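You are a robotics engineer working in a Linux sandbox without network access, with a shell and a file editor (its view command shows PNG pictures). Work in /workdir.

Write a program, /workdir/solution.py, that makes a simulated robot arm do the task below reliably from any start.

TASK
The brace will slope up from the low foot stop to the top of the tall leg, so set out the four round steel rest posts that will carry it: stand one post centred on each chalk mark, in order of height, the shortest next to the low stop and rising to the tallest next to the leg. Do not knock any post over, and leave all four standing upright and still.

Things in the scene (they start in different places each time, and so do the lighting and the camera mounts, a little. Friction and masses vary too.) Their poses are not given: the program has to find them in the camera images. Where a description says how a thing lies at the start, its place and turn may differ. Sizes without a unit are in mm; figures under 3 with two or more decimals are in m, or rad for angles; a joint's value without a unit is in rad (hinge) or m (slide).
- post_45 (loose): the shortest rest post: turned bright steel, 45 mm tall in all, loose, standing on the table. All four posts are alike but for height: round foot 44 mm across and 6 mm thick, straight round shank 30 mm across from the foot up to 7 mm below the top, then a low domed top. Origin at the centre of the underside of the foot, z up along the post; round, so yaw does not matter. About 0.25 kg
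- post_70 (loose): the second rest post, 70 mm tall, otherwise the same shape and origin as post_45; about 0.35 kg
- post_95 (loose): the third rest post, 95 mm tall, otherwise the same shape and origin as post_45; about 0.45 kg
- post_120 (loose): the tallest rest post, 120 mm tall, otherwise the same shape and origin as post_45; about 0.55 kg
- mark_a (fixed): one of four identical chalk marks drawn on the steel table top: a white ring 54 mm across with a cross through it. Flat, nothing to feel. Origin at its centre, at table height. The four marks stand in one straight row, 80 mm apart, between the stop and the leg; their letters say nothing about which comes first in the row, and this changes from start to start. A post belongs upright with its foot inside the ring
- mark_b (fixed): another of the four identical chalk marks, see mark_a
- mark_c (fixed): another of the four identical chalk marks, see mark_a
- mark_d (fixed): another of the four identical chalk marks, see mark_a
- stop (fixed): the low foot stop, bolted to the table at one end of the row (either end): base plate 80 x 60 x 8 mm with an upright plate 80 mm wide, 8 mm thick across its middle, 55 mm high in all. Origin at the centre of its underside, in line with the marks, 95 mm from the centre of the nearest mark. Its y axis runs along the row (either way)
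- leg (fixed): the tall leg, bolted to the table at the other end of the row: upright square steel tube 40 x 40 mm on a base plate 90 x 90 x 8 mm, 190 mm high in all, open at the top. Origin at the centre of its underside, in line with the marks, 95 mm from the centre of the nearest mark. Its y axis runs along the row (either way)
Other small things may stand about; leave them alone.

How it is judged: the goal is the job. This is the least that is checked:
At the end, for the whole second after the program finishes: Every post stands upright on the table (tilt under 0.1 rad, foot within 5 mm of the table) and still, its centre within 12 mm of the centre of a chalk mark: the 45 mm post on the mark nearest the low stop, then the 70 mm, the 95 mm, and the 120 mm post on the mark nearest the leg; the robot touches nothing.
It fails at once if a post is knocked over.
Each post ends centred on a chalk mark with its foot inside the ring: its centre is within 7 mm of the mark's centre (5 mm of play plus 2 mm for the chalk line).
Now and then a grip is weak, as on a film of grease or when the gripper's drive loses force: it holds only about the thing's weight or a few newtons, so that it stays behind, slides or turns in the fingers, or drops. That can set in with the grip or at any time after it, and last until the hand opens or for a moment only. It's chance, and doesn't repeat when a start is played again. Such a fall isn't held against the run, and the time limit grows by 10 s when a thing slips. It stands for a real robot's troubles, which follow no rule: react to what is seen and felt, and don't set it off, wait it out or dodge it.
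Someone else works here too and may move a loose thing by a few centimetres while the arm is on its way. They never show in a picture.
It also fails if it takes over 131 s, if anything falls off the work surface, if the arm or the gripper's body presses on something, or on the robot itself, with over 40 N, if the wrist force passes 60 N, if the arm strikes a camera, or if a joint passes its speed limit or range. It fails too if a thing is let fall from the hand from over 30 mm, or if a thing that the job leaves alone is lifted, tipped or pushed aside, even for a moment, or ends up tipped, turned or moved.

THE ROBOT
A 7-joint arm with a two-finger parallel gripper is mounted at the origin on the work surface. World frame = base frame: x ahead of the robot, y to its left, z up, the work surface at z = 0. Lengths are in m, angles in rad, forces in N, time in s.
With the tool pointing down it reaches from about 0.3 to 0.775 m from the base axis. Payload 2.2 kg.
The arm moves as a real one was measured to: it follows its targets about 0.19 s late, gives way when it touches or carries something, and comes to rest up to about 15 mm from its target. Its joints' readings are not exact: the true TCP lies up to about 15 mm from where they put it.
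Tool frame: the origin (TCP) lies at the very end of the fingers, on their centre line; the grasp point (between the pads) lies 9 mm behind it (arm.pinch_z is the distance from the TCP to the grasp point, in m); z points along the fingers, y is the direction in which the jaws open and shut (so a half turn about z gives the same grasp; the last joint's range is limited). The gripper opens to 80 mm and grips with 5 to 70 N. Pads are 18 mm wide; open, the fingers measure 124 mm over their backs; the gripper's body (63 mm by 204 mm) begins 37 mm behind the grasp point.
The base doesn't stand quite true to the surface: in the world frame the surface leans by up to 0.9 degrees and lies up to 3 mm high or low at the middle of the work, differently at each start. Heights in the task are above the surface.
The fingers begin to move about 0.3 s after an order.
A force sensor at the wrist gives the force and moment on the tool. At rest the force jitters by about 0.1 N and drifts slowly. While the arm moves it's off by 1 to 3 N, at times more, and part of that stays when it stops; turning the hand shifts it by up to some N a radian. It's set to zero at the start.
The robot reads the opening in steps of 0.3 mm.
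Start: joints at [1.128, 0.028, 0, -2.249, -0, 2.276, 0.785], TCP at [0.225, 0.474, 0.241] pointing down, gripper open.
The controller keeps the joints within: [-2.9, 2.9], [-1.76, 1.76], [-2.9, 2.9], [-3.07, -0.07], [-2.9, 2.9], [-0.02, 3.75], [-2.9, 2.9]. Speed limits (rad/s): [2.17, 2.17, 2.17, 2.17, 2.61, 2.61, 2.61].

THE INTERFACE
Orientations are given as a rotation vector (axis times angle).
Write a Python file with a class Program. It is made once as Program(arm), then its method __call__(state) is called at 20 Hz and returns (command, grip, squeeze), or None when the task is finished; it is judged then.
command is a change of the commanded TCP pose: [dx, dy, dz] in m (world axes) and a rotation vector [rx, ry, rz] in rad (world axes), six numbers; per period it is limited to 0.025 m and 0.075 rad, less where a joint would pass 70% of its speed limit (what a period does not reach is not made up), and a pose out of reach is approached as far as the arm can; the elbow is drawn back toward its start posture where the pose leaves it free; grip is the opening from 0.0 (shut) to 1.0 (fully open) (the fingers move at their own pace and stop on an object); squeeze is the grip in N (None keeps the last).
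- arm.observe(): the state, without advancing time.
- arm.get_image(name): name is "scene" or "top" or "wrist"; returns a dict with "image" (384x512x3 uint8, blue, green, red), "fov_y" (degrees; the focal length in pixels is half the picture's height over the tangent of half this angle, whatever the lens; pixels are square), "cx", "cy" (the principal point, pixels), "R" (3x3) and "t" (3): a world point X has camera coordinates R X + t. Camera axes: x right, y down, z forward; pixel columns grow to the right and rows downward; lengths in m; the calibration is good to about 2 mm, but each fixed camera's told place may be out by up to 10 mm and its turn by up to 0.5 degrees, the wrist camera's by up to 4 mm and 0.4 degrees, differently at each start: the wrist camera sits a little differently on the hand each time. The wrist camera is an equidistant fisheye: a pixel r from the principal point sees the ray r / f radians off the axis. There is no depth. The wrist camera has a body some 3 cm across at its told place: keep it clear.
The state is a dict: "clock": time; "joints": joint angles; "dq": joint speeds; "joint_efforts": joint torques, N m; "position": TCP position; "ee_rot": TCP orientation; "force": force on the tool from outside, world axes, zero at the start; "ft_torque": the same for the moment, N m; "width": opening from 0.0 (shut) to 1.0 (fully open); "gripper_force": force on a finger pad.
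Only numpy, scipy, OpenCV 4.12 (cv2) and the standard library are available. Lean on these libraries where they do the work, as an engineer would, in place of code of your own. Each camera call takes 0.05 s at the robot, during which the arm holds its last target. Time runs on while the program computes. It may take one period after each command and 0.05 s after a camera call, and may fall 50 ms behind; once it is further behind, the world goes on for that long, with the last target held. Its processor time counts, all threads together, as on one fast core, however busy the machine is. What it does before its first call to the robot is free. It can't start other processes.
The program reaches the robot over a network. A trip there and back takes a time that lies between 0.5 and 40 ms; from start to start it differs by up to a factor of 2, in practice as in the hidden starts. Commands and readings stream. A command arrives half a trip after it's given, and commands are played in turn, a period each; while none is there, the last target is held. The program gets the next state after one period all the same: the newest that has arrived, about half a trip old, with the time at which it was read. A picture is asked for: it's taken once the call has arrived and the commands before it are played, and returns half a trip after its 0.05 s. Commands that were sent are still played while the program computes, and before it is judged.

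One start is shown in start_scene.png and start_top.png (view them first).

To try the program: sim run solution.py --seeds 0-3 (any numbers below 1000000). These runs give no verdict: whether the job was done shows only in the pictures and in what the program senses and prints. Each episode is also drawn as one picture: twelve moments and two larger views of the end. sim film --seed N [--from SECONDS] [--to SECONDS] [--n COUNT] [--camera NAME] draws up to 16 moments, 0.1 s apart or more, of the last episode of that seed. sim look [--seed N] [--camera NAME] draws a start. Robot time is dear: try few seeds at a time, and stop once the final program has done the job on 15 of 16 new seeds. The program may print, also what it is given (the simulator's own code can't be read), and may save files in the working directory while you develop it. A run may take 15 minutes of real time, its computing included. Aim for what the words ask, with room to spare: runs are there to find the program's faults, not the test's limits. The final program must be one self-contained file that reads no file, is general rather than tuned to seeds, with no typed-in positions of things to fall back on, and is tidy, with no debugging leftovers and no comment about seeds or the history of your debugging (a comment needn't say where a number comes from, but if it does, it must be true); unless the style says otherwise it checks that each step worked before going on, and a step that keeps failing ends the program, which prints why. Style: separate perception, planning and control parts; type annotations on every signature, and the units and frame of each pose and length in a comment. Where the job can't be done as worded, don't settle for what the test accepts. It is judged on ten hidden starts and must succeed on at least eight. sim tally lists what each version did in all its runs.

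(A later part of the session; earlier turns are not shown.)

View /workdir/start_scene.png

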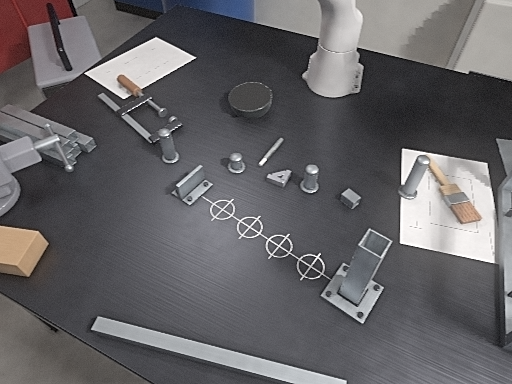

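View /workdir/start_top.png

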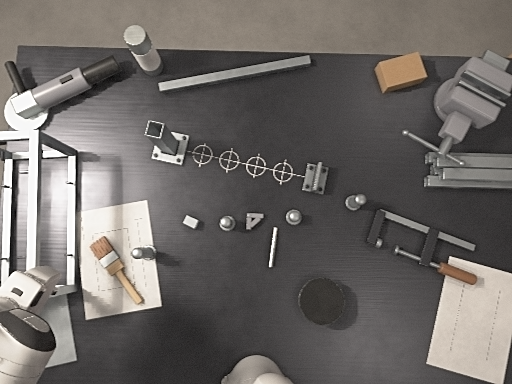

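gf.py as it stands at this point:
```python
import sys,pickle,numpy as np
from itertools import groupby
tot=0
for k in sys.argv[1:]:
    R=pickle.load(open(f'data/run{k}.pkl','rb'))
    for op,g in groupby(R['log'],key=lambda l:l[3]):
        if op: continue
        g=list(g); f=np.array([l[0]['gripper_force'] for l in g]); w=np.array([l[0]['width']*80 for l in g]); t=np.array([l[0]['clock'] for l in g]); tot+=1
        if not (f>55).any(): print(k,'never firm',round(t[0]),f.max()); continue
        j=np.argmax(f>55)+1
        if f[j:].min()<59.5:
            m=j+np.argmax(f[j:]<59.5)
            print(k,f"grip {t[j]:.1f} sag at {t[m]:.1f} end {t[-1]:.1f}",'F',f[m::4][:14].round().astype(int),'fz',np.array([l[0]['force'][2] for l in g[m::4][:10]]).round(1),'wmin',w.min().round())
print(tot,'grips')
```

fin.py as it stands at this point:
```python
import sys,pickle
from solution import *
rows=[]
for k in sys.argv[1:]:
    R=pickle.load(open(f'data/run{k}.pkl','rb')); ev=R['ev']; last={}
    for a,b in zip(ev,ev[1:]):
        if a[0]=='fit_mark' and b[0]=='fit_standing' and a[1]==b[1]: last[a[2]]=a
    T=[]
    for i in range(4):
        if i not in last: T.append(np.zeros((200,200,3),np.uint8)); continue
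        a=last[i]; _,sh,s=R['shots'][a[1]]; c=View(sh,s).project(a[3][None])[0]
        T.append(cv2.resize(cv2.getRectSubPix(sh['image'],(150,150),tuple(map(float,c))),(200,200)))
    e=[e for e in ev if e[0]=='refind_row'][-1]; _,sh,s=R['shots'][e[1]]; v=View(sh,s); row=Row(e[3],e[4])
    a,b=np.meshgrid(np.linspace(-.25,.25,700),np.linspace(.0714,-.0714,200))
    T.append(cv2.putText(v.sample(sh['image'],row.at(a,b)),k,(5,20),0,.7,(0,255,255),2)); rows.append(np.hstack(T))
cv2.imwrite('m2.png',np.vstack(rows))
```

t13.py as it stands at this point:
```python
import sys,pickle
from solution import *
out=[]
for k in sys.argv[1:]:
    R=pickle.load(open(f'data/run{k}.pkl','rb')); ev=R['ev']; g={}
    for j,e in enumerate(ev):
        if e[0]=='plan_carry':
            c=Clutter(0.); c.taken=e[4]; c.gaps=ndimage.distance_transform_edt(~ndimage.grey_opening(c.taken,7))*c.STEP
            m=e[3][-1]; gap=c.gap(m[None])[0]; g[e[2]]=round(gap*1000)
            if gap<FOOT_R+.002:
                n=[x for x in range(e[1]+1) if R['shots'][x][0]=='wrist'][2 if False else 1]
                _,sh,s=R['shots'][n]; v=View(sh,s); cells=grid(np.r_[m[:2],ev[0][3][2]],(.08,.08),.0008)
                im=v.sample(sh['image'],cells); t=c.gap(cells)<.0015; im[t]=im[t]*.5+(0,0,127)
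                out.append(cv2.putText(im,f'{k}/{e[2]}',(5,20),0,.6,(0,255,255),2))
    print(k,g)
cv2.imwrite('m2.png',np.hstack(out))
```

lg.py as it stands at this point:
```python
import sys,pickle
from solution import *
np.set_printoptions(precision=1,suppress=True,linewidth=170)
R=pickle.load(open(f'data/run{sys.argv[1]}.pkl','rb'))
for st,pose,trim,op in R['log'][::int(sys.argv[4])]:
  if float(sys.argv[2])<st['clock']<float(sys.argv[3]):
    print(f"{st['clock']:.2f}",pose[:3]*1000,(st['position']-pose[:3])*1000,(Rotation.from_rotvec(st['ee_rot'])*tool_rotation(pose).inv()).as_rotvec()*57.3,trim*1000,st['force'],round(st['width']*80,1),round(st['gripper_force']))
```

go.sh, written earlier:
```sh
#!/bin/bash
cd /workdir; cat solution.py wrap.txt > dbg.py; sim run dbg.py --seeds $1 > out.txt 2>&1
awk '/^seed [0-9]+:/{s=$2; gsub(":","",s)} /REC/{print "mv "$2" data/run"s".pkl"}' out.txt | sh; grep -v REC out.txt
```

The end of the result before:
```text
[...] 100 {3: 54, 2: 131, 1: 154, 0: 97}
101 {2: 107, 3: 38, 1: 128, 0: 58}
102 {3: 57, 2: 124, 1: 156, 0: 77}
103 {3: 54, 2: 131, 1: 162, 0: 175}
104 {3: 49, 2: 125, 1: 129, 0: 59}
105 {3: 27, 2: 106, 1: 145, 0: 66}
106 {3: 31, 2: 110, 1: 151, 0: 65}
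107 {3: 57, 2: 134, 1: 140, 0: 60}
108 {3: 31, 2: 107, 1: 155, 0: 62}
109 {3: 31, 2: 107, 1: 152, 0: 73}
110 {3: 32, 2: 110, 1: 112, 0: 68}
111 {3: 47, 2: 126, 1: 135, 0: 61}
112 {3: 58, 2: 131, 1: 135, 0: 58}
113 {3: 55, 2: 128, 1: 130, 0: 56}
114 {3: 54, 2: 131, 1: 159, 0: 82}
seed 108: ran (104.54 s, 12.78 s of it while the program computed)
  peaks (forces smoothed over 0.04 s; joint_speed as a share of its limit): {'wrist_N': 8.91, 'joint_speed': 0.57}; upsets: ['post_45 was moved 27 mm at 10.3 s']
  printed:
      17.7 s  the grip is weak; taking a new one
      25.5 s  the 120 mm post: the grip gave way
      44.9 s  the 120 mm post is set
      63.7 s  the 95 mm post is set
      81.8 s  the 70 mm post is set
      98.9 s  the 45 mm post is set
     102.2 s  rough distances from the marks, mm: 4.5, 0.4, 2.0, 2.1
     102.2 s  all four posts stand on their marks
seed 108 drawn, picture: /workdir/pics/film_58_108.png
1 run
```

```bash
cd /workdir && sed -n 245,253p solution.py; grep -n -i -E "seed|debug|todo|open\(|pickle|print\(" solution.py; python3 - <<'EOF'
import ast,re
s=open('/workdir/solution.py').read(); t=ast.parse(s)
names=[n.name for n in ast.walk(t) if isinstance(n,(ast.FunctionDef,ast.ClassDef))]+[n.id for n in ast.walk(t) if isinstance(n,ast.Name) and isinstance(n.ctx,ast.Store) and n.id.isupper()]+[a.asname or a.name for n in ast.walk(t) if isinstance(n,(ast.Import,ast.ImportFrom)) for a in n.names]
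print('used once:',[x for x in set(names) if len(re.findall(r'\b'+x+r'\b',s))<2])
for n in ast.walk(t):
    if isinstance(n,ast.FunctionDef):
        a=n.args.args+([n.args.vararg] if n.args.vararg else [])
        if n.returns is None or any(x.annotation is None and x.arg!='self' for x in a): print('unannotated',n.name)
        if not ast.get_docstring(n): print('nodoc',n.name)
EOF
md5sum solution.py; ./go.sh 200-203 && python3 sm.py 200 201 202 203 | grep -v carry; python3 gf.py 200 201 202 203; python3 fin.py 200 201 202 203
```

View /workdir/m2.png

```text

def post_likeness(view: View, feet: Array, height: float, axis: Array = UP) -> Array:
    """How much a picture looks like posts at feet (n, 3) (world, m): foot and dome must both be there."""
    count = 8 if len(feet) > 500 else 16
    points, tangents, weights = post_outline(feet, axis, height, view.origin, count)
    matches = view.edge_match(points, tangents, wide=True) * weights
    whole, rim, dome = (np.maximum(matches[:, part].sum(1), 0) / (weights[:, part].sum(1) + 0.5)
                        for part in (slice(None), slice(2 * count), slice(2 * count, 3 * count)))
    return np.cbrt(whole * rim * dome) * view.sample(view.steel, (feet + (height - DOME_H / 2) * axis)[:, None])[:, 0]
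869:        print(f"{self.motion.state['clock']:6.1f} s  {text}")
used once: ['Program', '__call__', 'annotations']
nodoc score
nodoc __init__
nodoc __init__
nodoc merit
63f10420b917cac41434f4e1e9482c6a  solution.py
seed 200: ran (90.45 s, 11.95 s of it while the program computed)
  peaks (forces smoothed over 0.04 s; joint_speed as a share of its limit): {'wrist_N': 7.34, 'joint_speed': 0.48}
  printed:
      28.7 s  the 120 mm post is set
      45.8 s  the 95 mm post is set
      67.7 s  the 70 mm post: its foot comes to rest on something above the table
      87.3 s  the 45 mm post is set
      87.3 s  giving up: something lies on the mark for the 70 mm post
seed 201: ran (85.98 s, 11.95 s of it while the program computed)
  peaks (forces smoothed over 0.04 s; joint_speed as a share of its limit): {'wrist_N': 6.89, 'joint_speed': 0.55}
  printed:
      24.3 s  the 120 mm post is set
      41.5 s  the 95 mm post is set
      57.5 s  the 70 mm post is set
      67.0 s  the grip is weak; taking a new one
      80.5 s  the 45 mm post is set
      83.6 s  rough distances from the marks, mm: 5.4, 0.2, 1.6, 2.8
      83.6 s  all four posts stand on their marks
seed 202: ran (88.78 s, 11.43 s of it while the program computed)
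  peaks (forces smoothed over 0.04 s; joint_speed as a share of its limit): {'wrist_N': 7.4, 'joint_speed': 0.43}
  printed:
      29.0 s  the 120 mm post is set
      45.2 s  the 95 mm post is set
      60.1 s  the 70 mm post is set
      83.2 s  the 45 mm post is set
      86.4 s  rough distances from the marks, mm: 7.2, 1.8, 0.8, 6.2
      86.4 s  all four posts stand on their marks
seed 203: ran (86.86 s, 11.27 s of it while the program computed)
  peaks (forces smoothed over 0.04 s; joint_speed as a share of its limit): {'wrist_N': 5.61, 'joint_speed': 0.54}; upsets: ['post_45 was moved 23 mm at 28.4 s']
  printed:
      24.3 s  the 120 mm post is set
      41.2 s  the 95 mm post is set
      57.6 s  the 70 mm post is set
      81.4 s  the 45 mm post is set
      84.5 s  rough distances from the marks, mm: 3.3, 1.2, 1.0, 2.3
      84.5 s  all four posts stand on their marks
seed 200 drawn, picture: /workdir/pics/film_62_200.png
seed 201 drawn, picture: /workdir/pics/film_62_201.png
seed 202 drawn, picture: /workdir/pics/film_62_202.png
seed 203 drawn, picture: /workdir/pics/film_62_203.png
4 run
seed 200
{'refind_row': [45], 'find_posts': [31, 36, 45], 'fit_standing': [15, 17, 18], 'fit_held': [15, 16, 16], 'fit_mark': [17, 18, 19]}
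 released miss {3: 2.1, 2: 1.4, 0: 0.9} looks while held [4, 7, 4, 5]
seed 201
{'refind_row': [29, 48], 'find_posts': [36, 44, 50], 'fit_standing': [18, 19, 20], 'fit_held': [20, 20, 20], 'fit_mark': [18, 21, 23]}
 released miss {3: 2.0, 2: 1.2, 1: 1.2, 0: 2.7} looks while held [4, 4, 4, 4]
seed 202
{'refind_row': [27, 47], 'find_posts': [41, 43, 44], 'fit_standing': [17, 18, 18], 'fit_held': [14, 18, 19], 'fit_mark': [21, 22, 25]}
 released miss {3: 2.6, 2: 0.7, 1: 2.4, 0: 2.1} looks while held [4, 4, 4, 4]
seed 203
{'refind_row': [24, 45], 'find_posts': [36, 45, 48], 'fit_standing': [15, 15, 18], 'fit_held': [16, 20, 20], 'fit_mark': [18, 21, 25]}
 released miss {3: 1.5, 2: 1.4, 1: 2.0, 0: 1.8} looks while held [4, 4, 4, 4]
201 grip 66.6 sag at 66.7 end 67.0 F [21 13] fz [ 0.8 -0. ] wmin 29.0
17 grips
```

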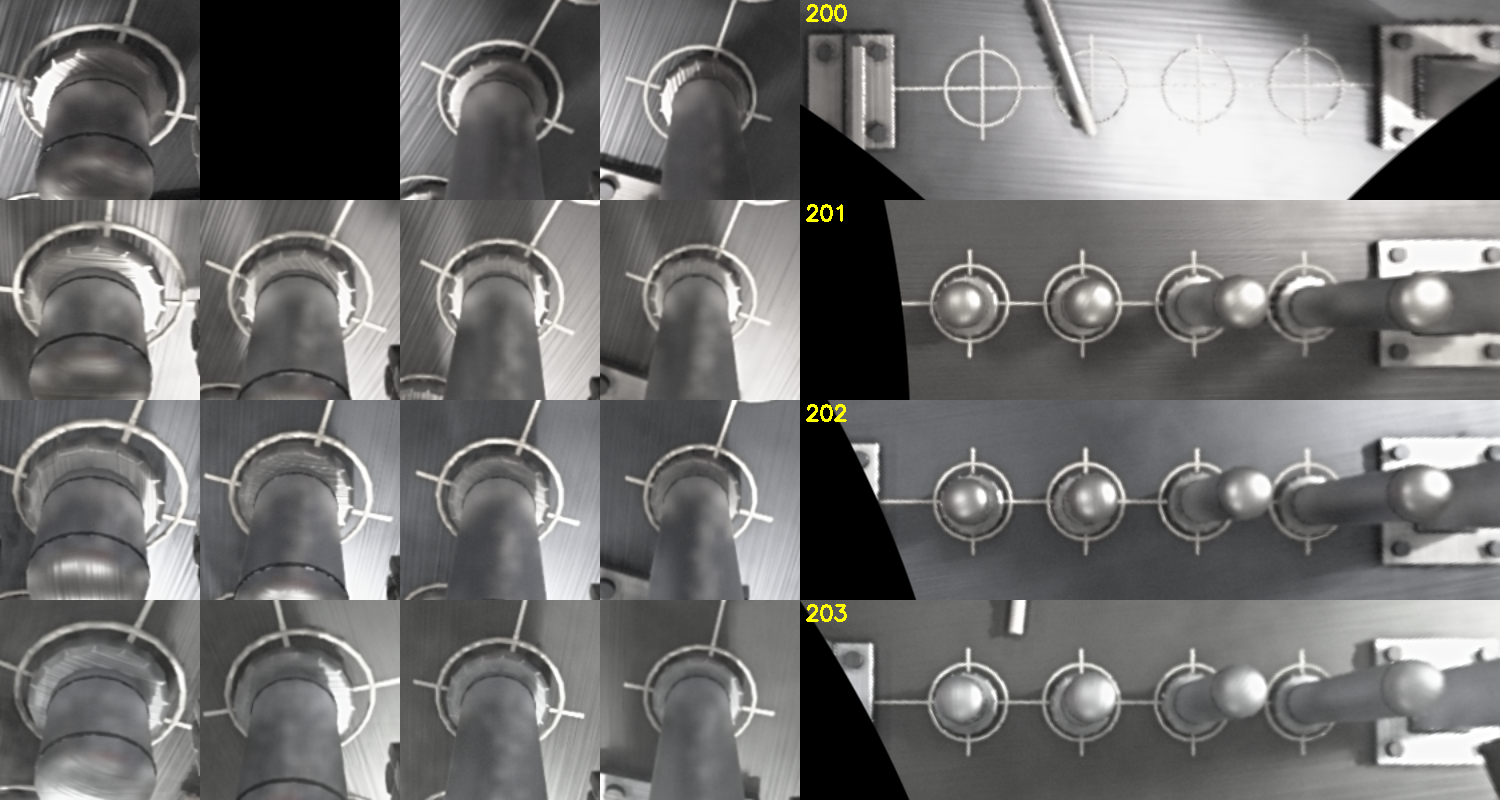

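View /workdir/pics/film_62_200.png

```bash
cd /workdir && python3 t13.py 200; python3 lg.py 200 56 64 4 | cut -c1-62,105-; python3 - <<'EOF'
import pickle,cv2,numpy as np
R=pickle.load(open('/workdir/data/run200.pkl','rb'))
S=[(s[2]['clock'],s[1]['image']) for s in R['shots'] if 55<s[2]['clock']<66 or s[2]['clock']>80]
S=[(0,R['shots'][0][1]['image'])]+S
ims=[cv2.putText(i.copy(),f'{t:.1f}',(5,20),0,.7,(0,255,255),2) for t,i in S][:9]
while len(ims)%3: ims.append(ims[0]*0)
cv2.imwrite('/workdir/m3.png',np.vstack([np.hstack(ims[i:i+3]) for i in range(0,len(ims),3)]))
EOF
```

View /workdir/m3.png

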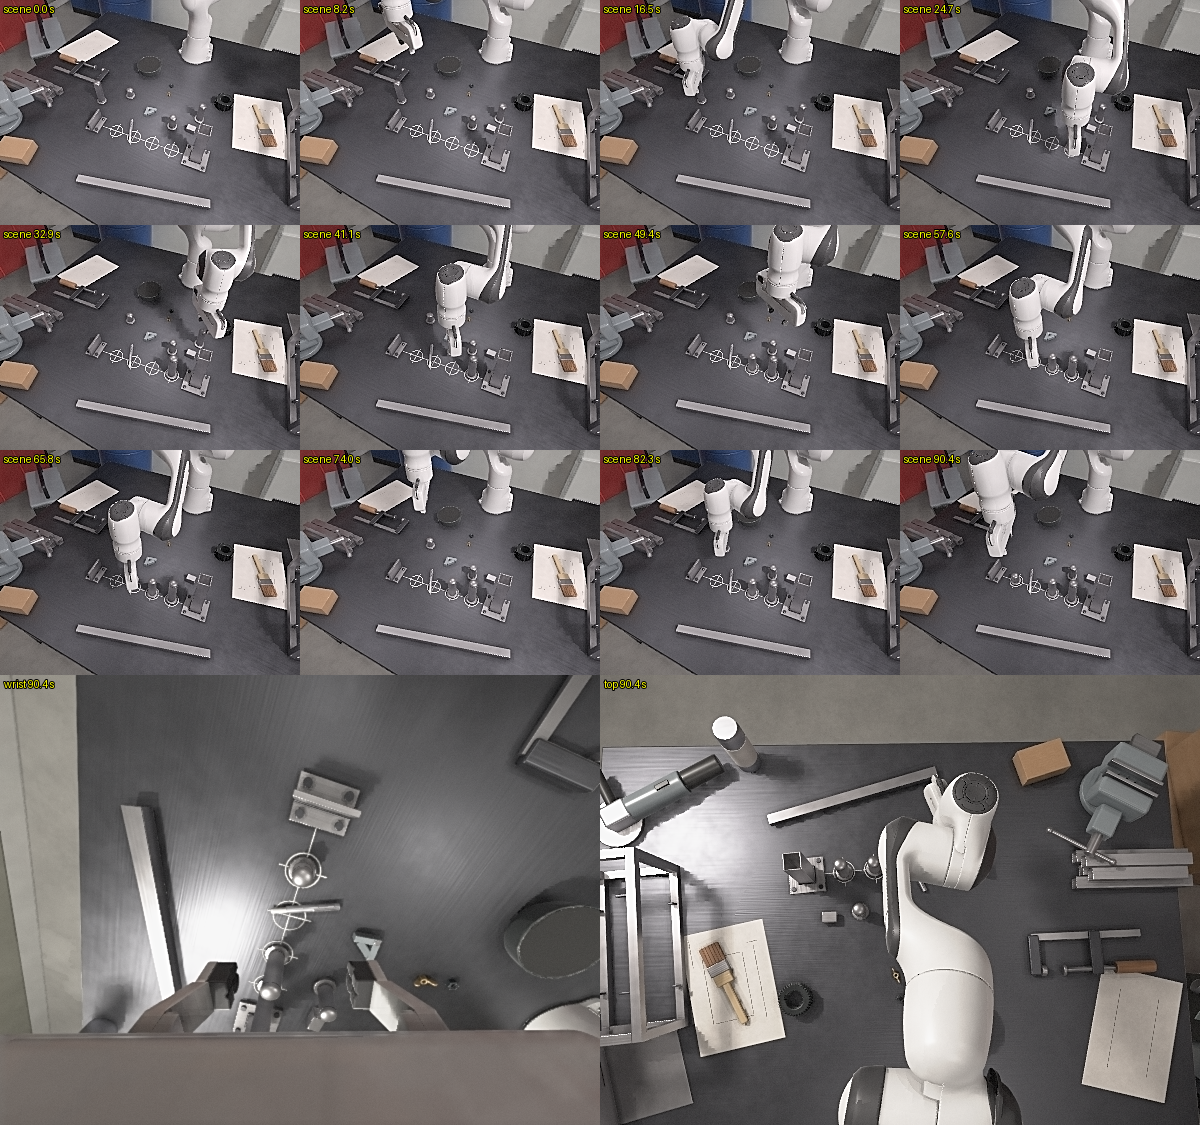

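```text
200 {3: 32, 2: 132, 1: 113, 0: 58}
56.03 [535.2  19.3  91.5] [-20.7  32.8   3. ] [-0.1  0.1  9.7]6 -2.7] 28.9 60
56.23 [549.1  -4.4  91.7] [-22.   29.6   4.5] [-0.3  0.1 10.7]3 -3.5] 28.9 60
56.43 [567.3 -24.7  91.9] [-26.5  25.    3.9] [-0.3  0.1 11.4]  -3.4] 28.9 60
56.63 [593.5 -32.4  92.3] [-36.5  12.1   3.5] [-0.1  0.1  3.5]7 -3.6] 28.9 60
56.83 [617.6 -42.5  92.5] [-37.2  11.7   4.7] [-0.1  0.1 -3.1]1 -3.3] 28.9 60
57.03 [624.8 -46.5  92.5] [-18.9   9.4   4.8] [ 0.   0.  -2.3]2 -3.1] 28.9 60
57.23 [624.8 -46.5  92.5] [-4.   2.2  1.7] [ 0.2 -0.1 -0.8] [ 3.9] 28.9 60
57.43 [624.8 -46.5  92.5] [-0.8  1.7 -1.2] [ 0.2  0.  -0.2] [ 3.9] 28.9 60
57.89 [624.6 -46.7  91.7] [ 0.5  1.8 -0. ] [ 0.1 -0.   0.1] [ 4. ] 28.9 60
58.09 [622.4 -49.1  82.9] [2.6 3.5 8.7] [ 0.1 -0.   0.1] [ 2.2] 28.9 60
58.29 [622.3 -49.2  71.2] [ 0.6  1.3 16.2] [ 0.3  0.3 -0.2] [ 3.4] 28.9 60
58.49 [622.3 -49.2  59.7] [-1.3 -0.6 15.7] [ 0.1  0.3 -0.1] [ 3.1] 28.9 60
58.69 [622.3 -49.2  55.1] [-2.4  1.   6.6] [0.1 0.3 0.1] [ 3.2] 28.9 60
58.89 [622.3 -49.2  55.1] [-0.9  0.3  3.2] [0.1 0.1 0. ] [ 3.7] 28.9 60
59.09 [622.3 -49.2  55.1] [-0.5 -0.3  3.2] [0.1 0.1 0.1] [  3.2 -1.2] 28.9 60
59.29 [622.3 -49.2  55.1] [-0.3 -0.3  3.2] [-0.   0.   0.1] [ -0.2 -0.3] 28.9 60
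59.77 [622.1 -47.8  50.7] [ 0.3 -1.3  7.5] [ 0.1 -0.  -0.1] [ -0.3  0.9] 28.9 60
59.98 [622.1 -47.8  48.5] [ 0.6 -0.7  9.5] [-0.  -0.1  0. ] [ -0.6  3.8] 28.9 60
60.17 [622.1 -47.8  48.5] [ 0.8 -0.6  9.5] [-0.1 -0.2  0.1] [ -0.6  4.4] 28.9 60
60.61 [622.1 -47.8  62.4] [ 0.8 -0.5 -4.5] [-0.1 -0.2  0.2] [ 4.5] 28.9 60
60.81 [622.1 -47.8  73.5] [  0.9  -0.7 -15.3] [ 0.1 -0.2  0. ]5  1. ] 28.9 60
61.01 [622.1 -47.8  78. ] [  1.2   0.3 -19.2] [-0.  -0.2  0.1]4 -3.6] 28.9 60
61.21 [622.1 -47.8  78. ] [  1.6   1.1 -14.4] [-0.1 -0.2  0.2]1 -3.9] 28.9 60
61.41 [622.1 -47.8  78. ] [ 2.1  1.  -7.2] [-0.  -0.2  0.1] [ 3.3] 28.9 60
61.61 [622.1 -47.8  78. ] [ 2.4  0.3 -2.9] [ 0.  -0.1  0. ] [ 3.4] 28.9 60
62.06 [622.1 -47.9  77.2] [ 2.   0.4 -0.9] [ 0.  -0.1  0.1] [-3.5] 28.9 60
62.26 [621.9 -48.6  68. ] [1.5 1.1 7.8] [0.  0.  0.1] [-1.2  08.9 60
62.46 [621.9 -48.6  57.4] [-2.5  0.4 14.8] [ 0.1  0.4 -0. ] [-3.2] 28.9 60
62.66 [621.9 -48.6  55.2] [-3.6 -0.3  8.5] [ 0.1  0.4 -0.1] [ 3.7] 28.9 60
62.86 [621.9 -48.6  55.2] [-3.1 -0.4  3.2] [-0.   0.3  0.1] [ 3.1] 28.9 60
63.06 [621.9 -48.6  55.2] [-2.5 -0.2  3. ] [-0.   0.2 -0. ] [  0.2 -1.4] 28.9 60
63.26 [622.2 -48.3  54.1] [-2.1 -0.3  4.1] [ 0.   0.1 -0. ] [ -0.1 -0.7] 28.9 60
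63.73 [622.2 -48.3  49.7] [-1.  -0.3  8.4] [ 0. -0. -0.] [  4.1  0.8] 28.9 60
63.92 [622.2 -48.3  48.6] [ 0.  -0.4  9.4] [ 0.  -0.1 -0. ] [ -0.4  3.2] 28.9 60
Traceback (most recent call last):
  File "/workdir/t13.py", line 16, in <module>
    cv2.imwrite('m2.png',np.hstack(out))
                         ~~~~~~~~~^^^^^
ValueError: need at least one array to concatenate
```

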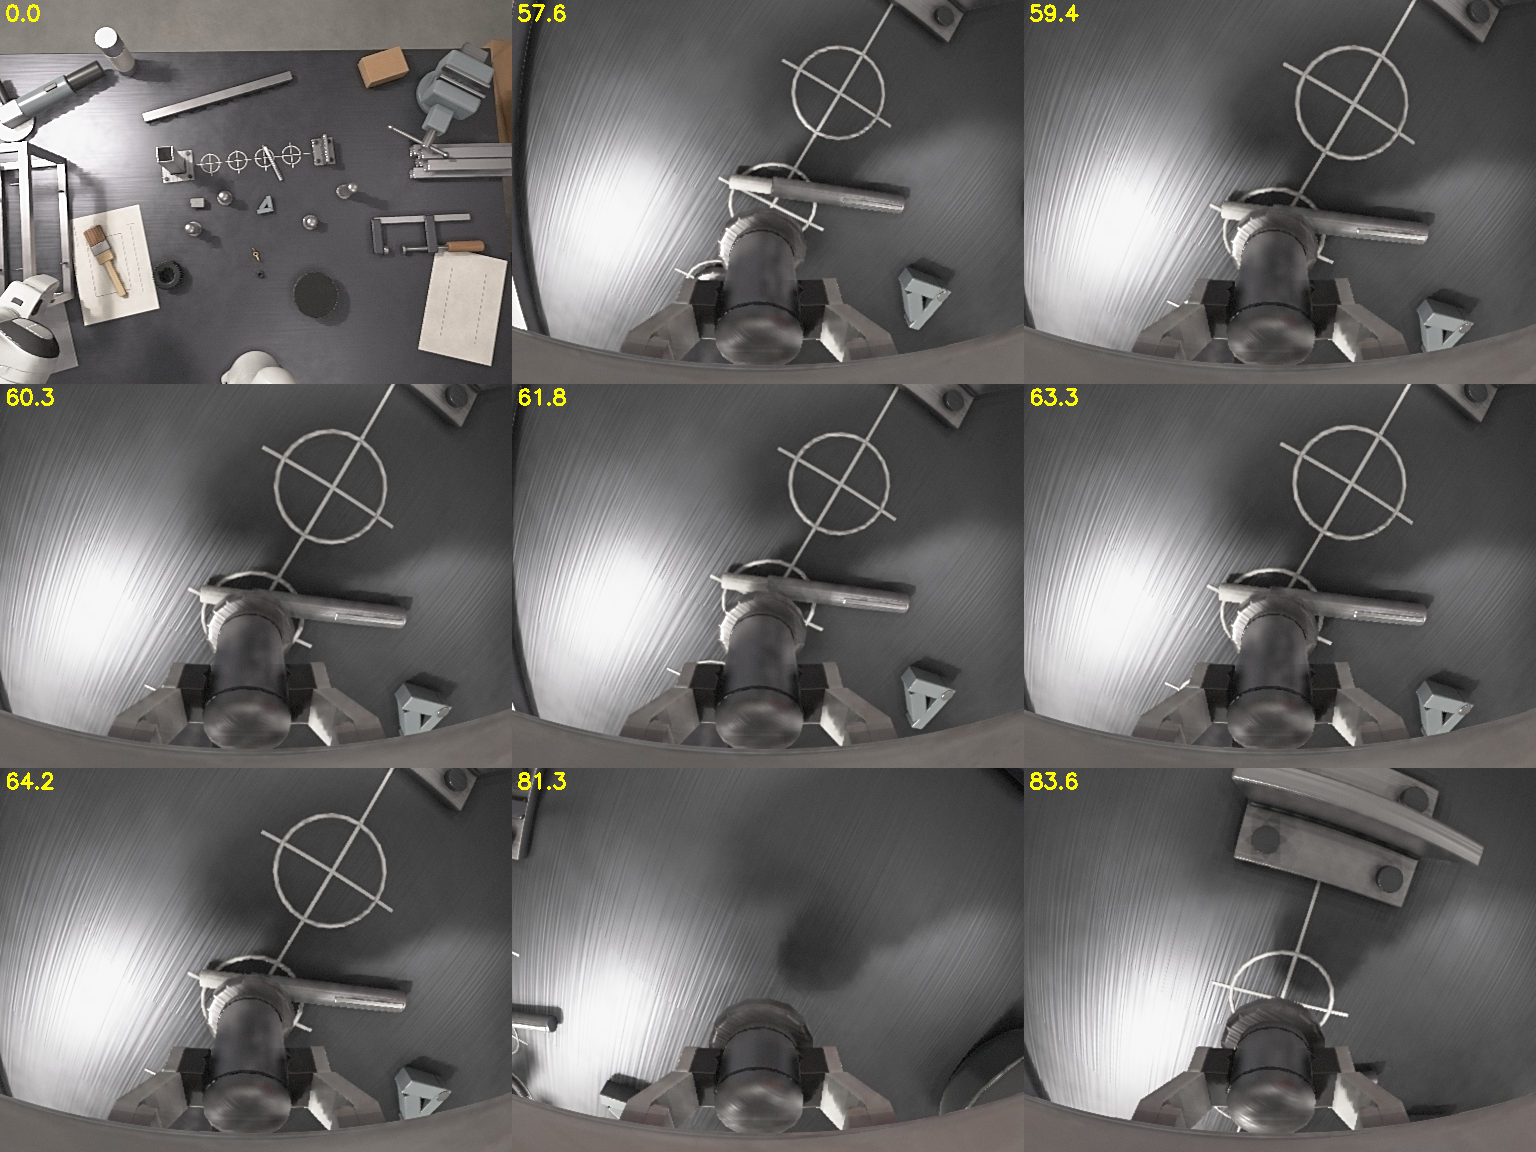

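```bash
cd /workdir && ./go.sh 204-207 | grep -v "is set" && python3 sm.py 204 205 206 207 | grep -v carry; python3 gf.py 204 205 206 207; python3 fin.py 204 205 206 207
```

View /workdir/m2.png

```text
seed 204: ran (80.55 s, 11.61 s of it while the program computed)
  peaks (forces smoothed over 0.04 s; joint_speed as a share of its limit): {'wrist_N': 7.31, 'joint_speed': 0.58}
  printed:
      78.2 s  rough distances from the marks, mm: 1.5, 0.9, 1.7, 2.0
      78.2 s  all four posts stand on their marks
seed 205: ran (100.87 s, 12.67 s of it while the program computed)
  peaks (forces smoothed over 0.04 s; joint_speed as a share of its limit): {'wrist_N': 6.45, 'joint_speed': 0.4}; upsets: ['post_45 was moved 21 mm at 21.8 s']
  printed:
      38.6 s  the grip is weak; taking a new one
      98.5 s  rough distances from the marks, mm: 2.2, 1.1, 1.6, 2.0
      98.5 s  all four posts stand on their marks
seed 206: ran (79.91 s, 11.62 s of it while the program computed)
  peaks (forces smoothed over 0.04 s; joint_speed as a share of its limit): {'wrist_N': 7.22, 'joint_speed': 0.51}; upsets: ['post_45 was moved 22 mm at 30.9 s']
  printed:
      77.5 s  rough distances from the marks, mm: 1.7, 7.2, 2.8, 1.7
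      77.5 s  all four posts stand on their marks
seed 207: ran (87.47 s, 11.62 s of it while the program computed)
  peaks (forces smoothed over 0.04 s; joint_speed as a share of its limit): {'wrist_N': 8.05, 'joint_speed': 0.49}; upsets: ['post_45 was moved 16 mm at 3.6 s']
  printed:
      85.1 s  rough distances from the marks, mm: 3.5, 1.7, 2.2, 0.8
      85.1 s  all four posts stand on their marks
seed 204 drawn, picture: /workdir/pics/film_66_204.png
seed 205 drawn, picture: /workdir/pics/film_66_205.png
seed 206 drawn, picture: /workdir/pics/film_66_206.png
seed 207 drawn, picture: /workdir/pics/film_66_207.png
4 run
seed 204
{'refind_row': [30, 50], 'find_posts': [47, 51, 56], 'fit_standing': [20, 20, 20], 'fit_held': [20, 20, 20], 'fit_mark': [21, 24, 25]}
 released miss {3: 1.7, 2: 1.7, 1: 2.4, 0: 0.9} looks while held [4, 4, 4, 4]
seed 205
{'refind_row': [28, 47], 'find_posts': [42, 44, 45], 'fit_standing': [20, 21, 21], 'fit_held': [17, 17, 19], 'fit_mark': [22, 23, 27]}
 released miss {3: 0.9, 2: 2.0, 1: 0.9, 0: 2.2} looks while held [4, 4, 6, 5]
seed 206
{'refind_row': [29, 48], 'find_posts': [42, 44, 48], 'fit_standing': [19, 19, 19], 'fit_held': [17, 17, 18], 'fit_mark': [25, 27, 29]}
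 released miss {3: 0.9, 2: 1.3, 1: 1.2, 0: 1.6} looks while held [4, 4, 4, 4]
seed 207
{'refind_row': [28, 47], 'find_posts': [43, 45, 54], 'fit_standing': [17, 19, 22], 'fit_held': [15, 16, 17], 'fit_mark': [28, 28, 29]}
 released miss {3: 0.6, 1: 0.5, 0: 1.2, 2: 2.3} looks while held [4, 4, 4, 4]
205 grip 37.7 sag at 38.1 end 39.4 F [43 31 60 60 60 60 60] fz [-1.7 -3.2 -4.6 -4.7 -4.3 -4.6  0.3] wmin 29.0
205 grip 87.3 sag at 88.3 end 94.1 F [45 60 60 60 60 60 60 60 60 60 60 60 60 60] fz [-1.5 -1.9 -1.9 -2.5 -2.  -1.6 -1.7 -1.  -1.7 -1.1] wmin 29.0
17 grips
```

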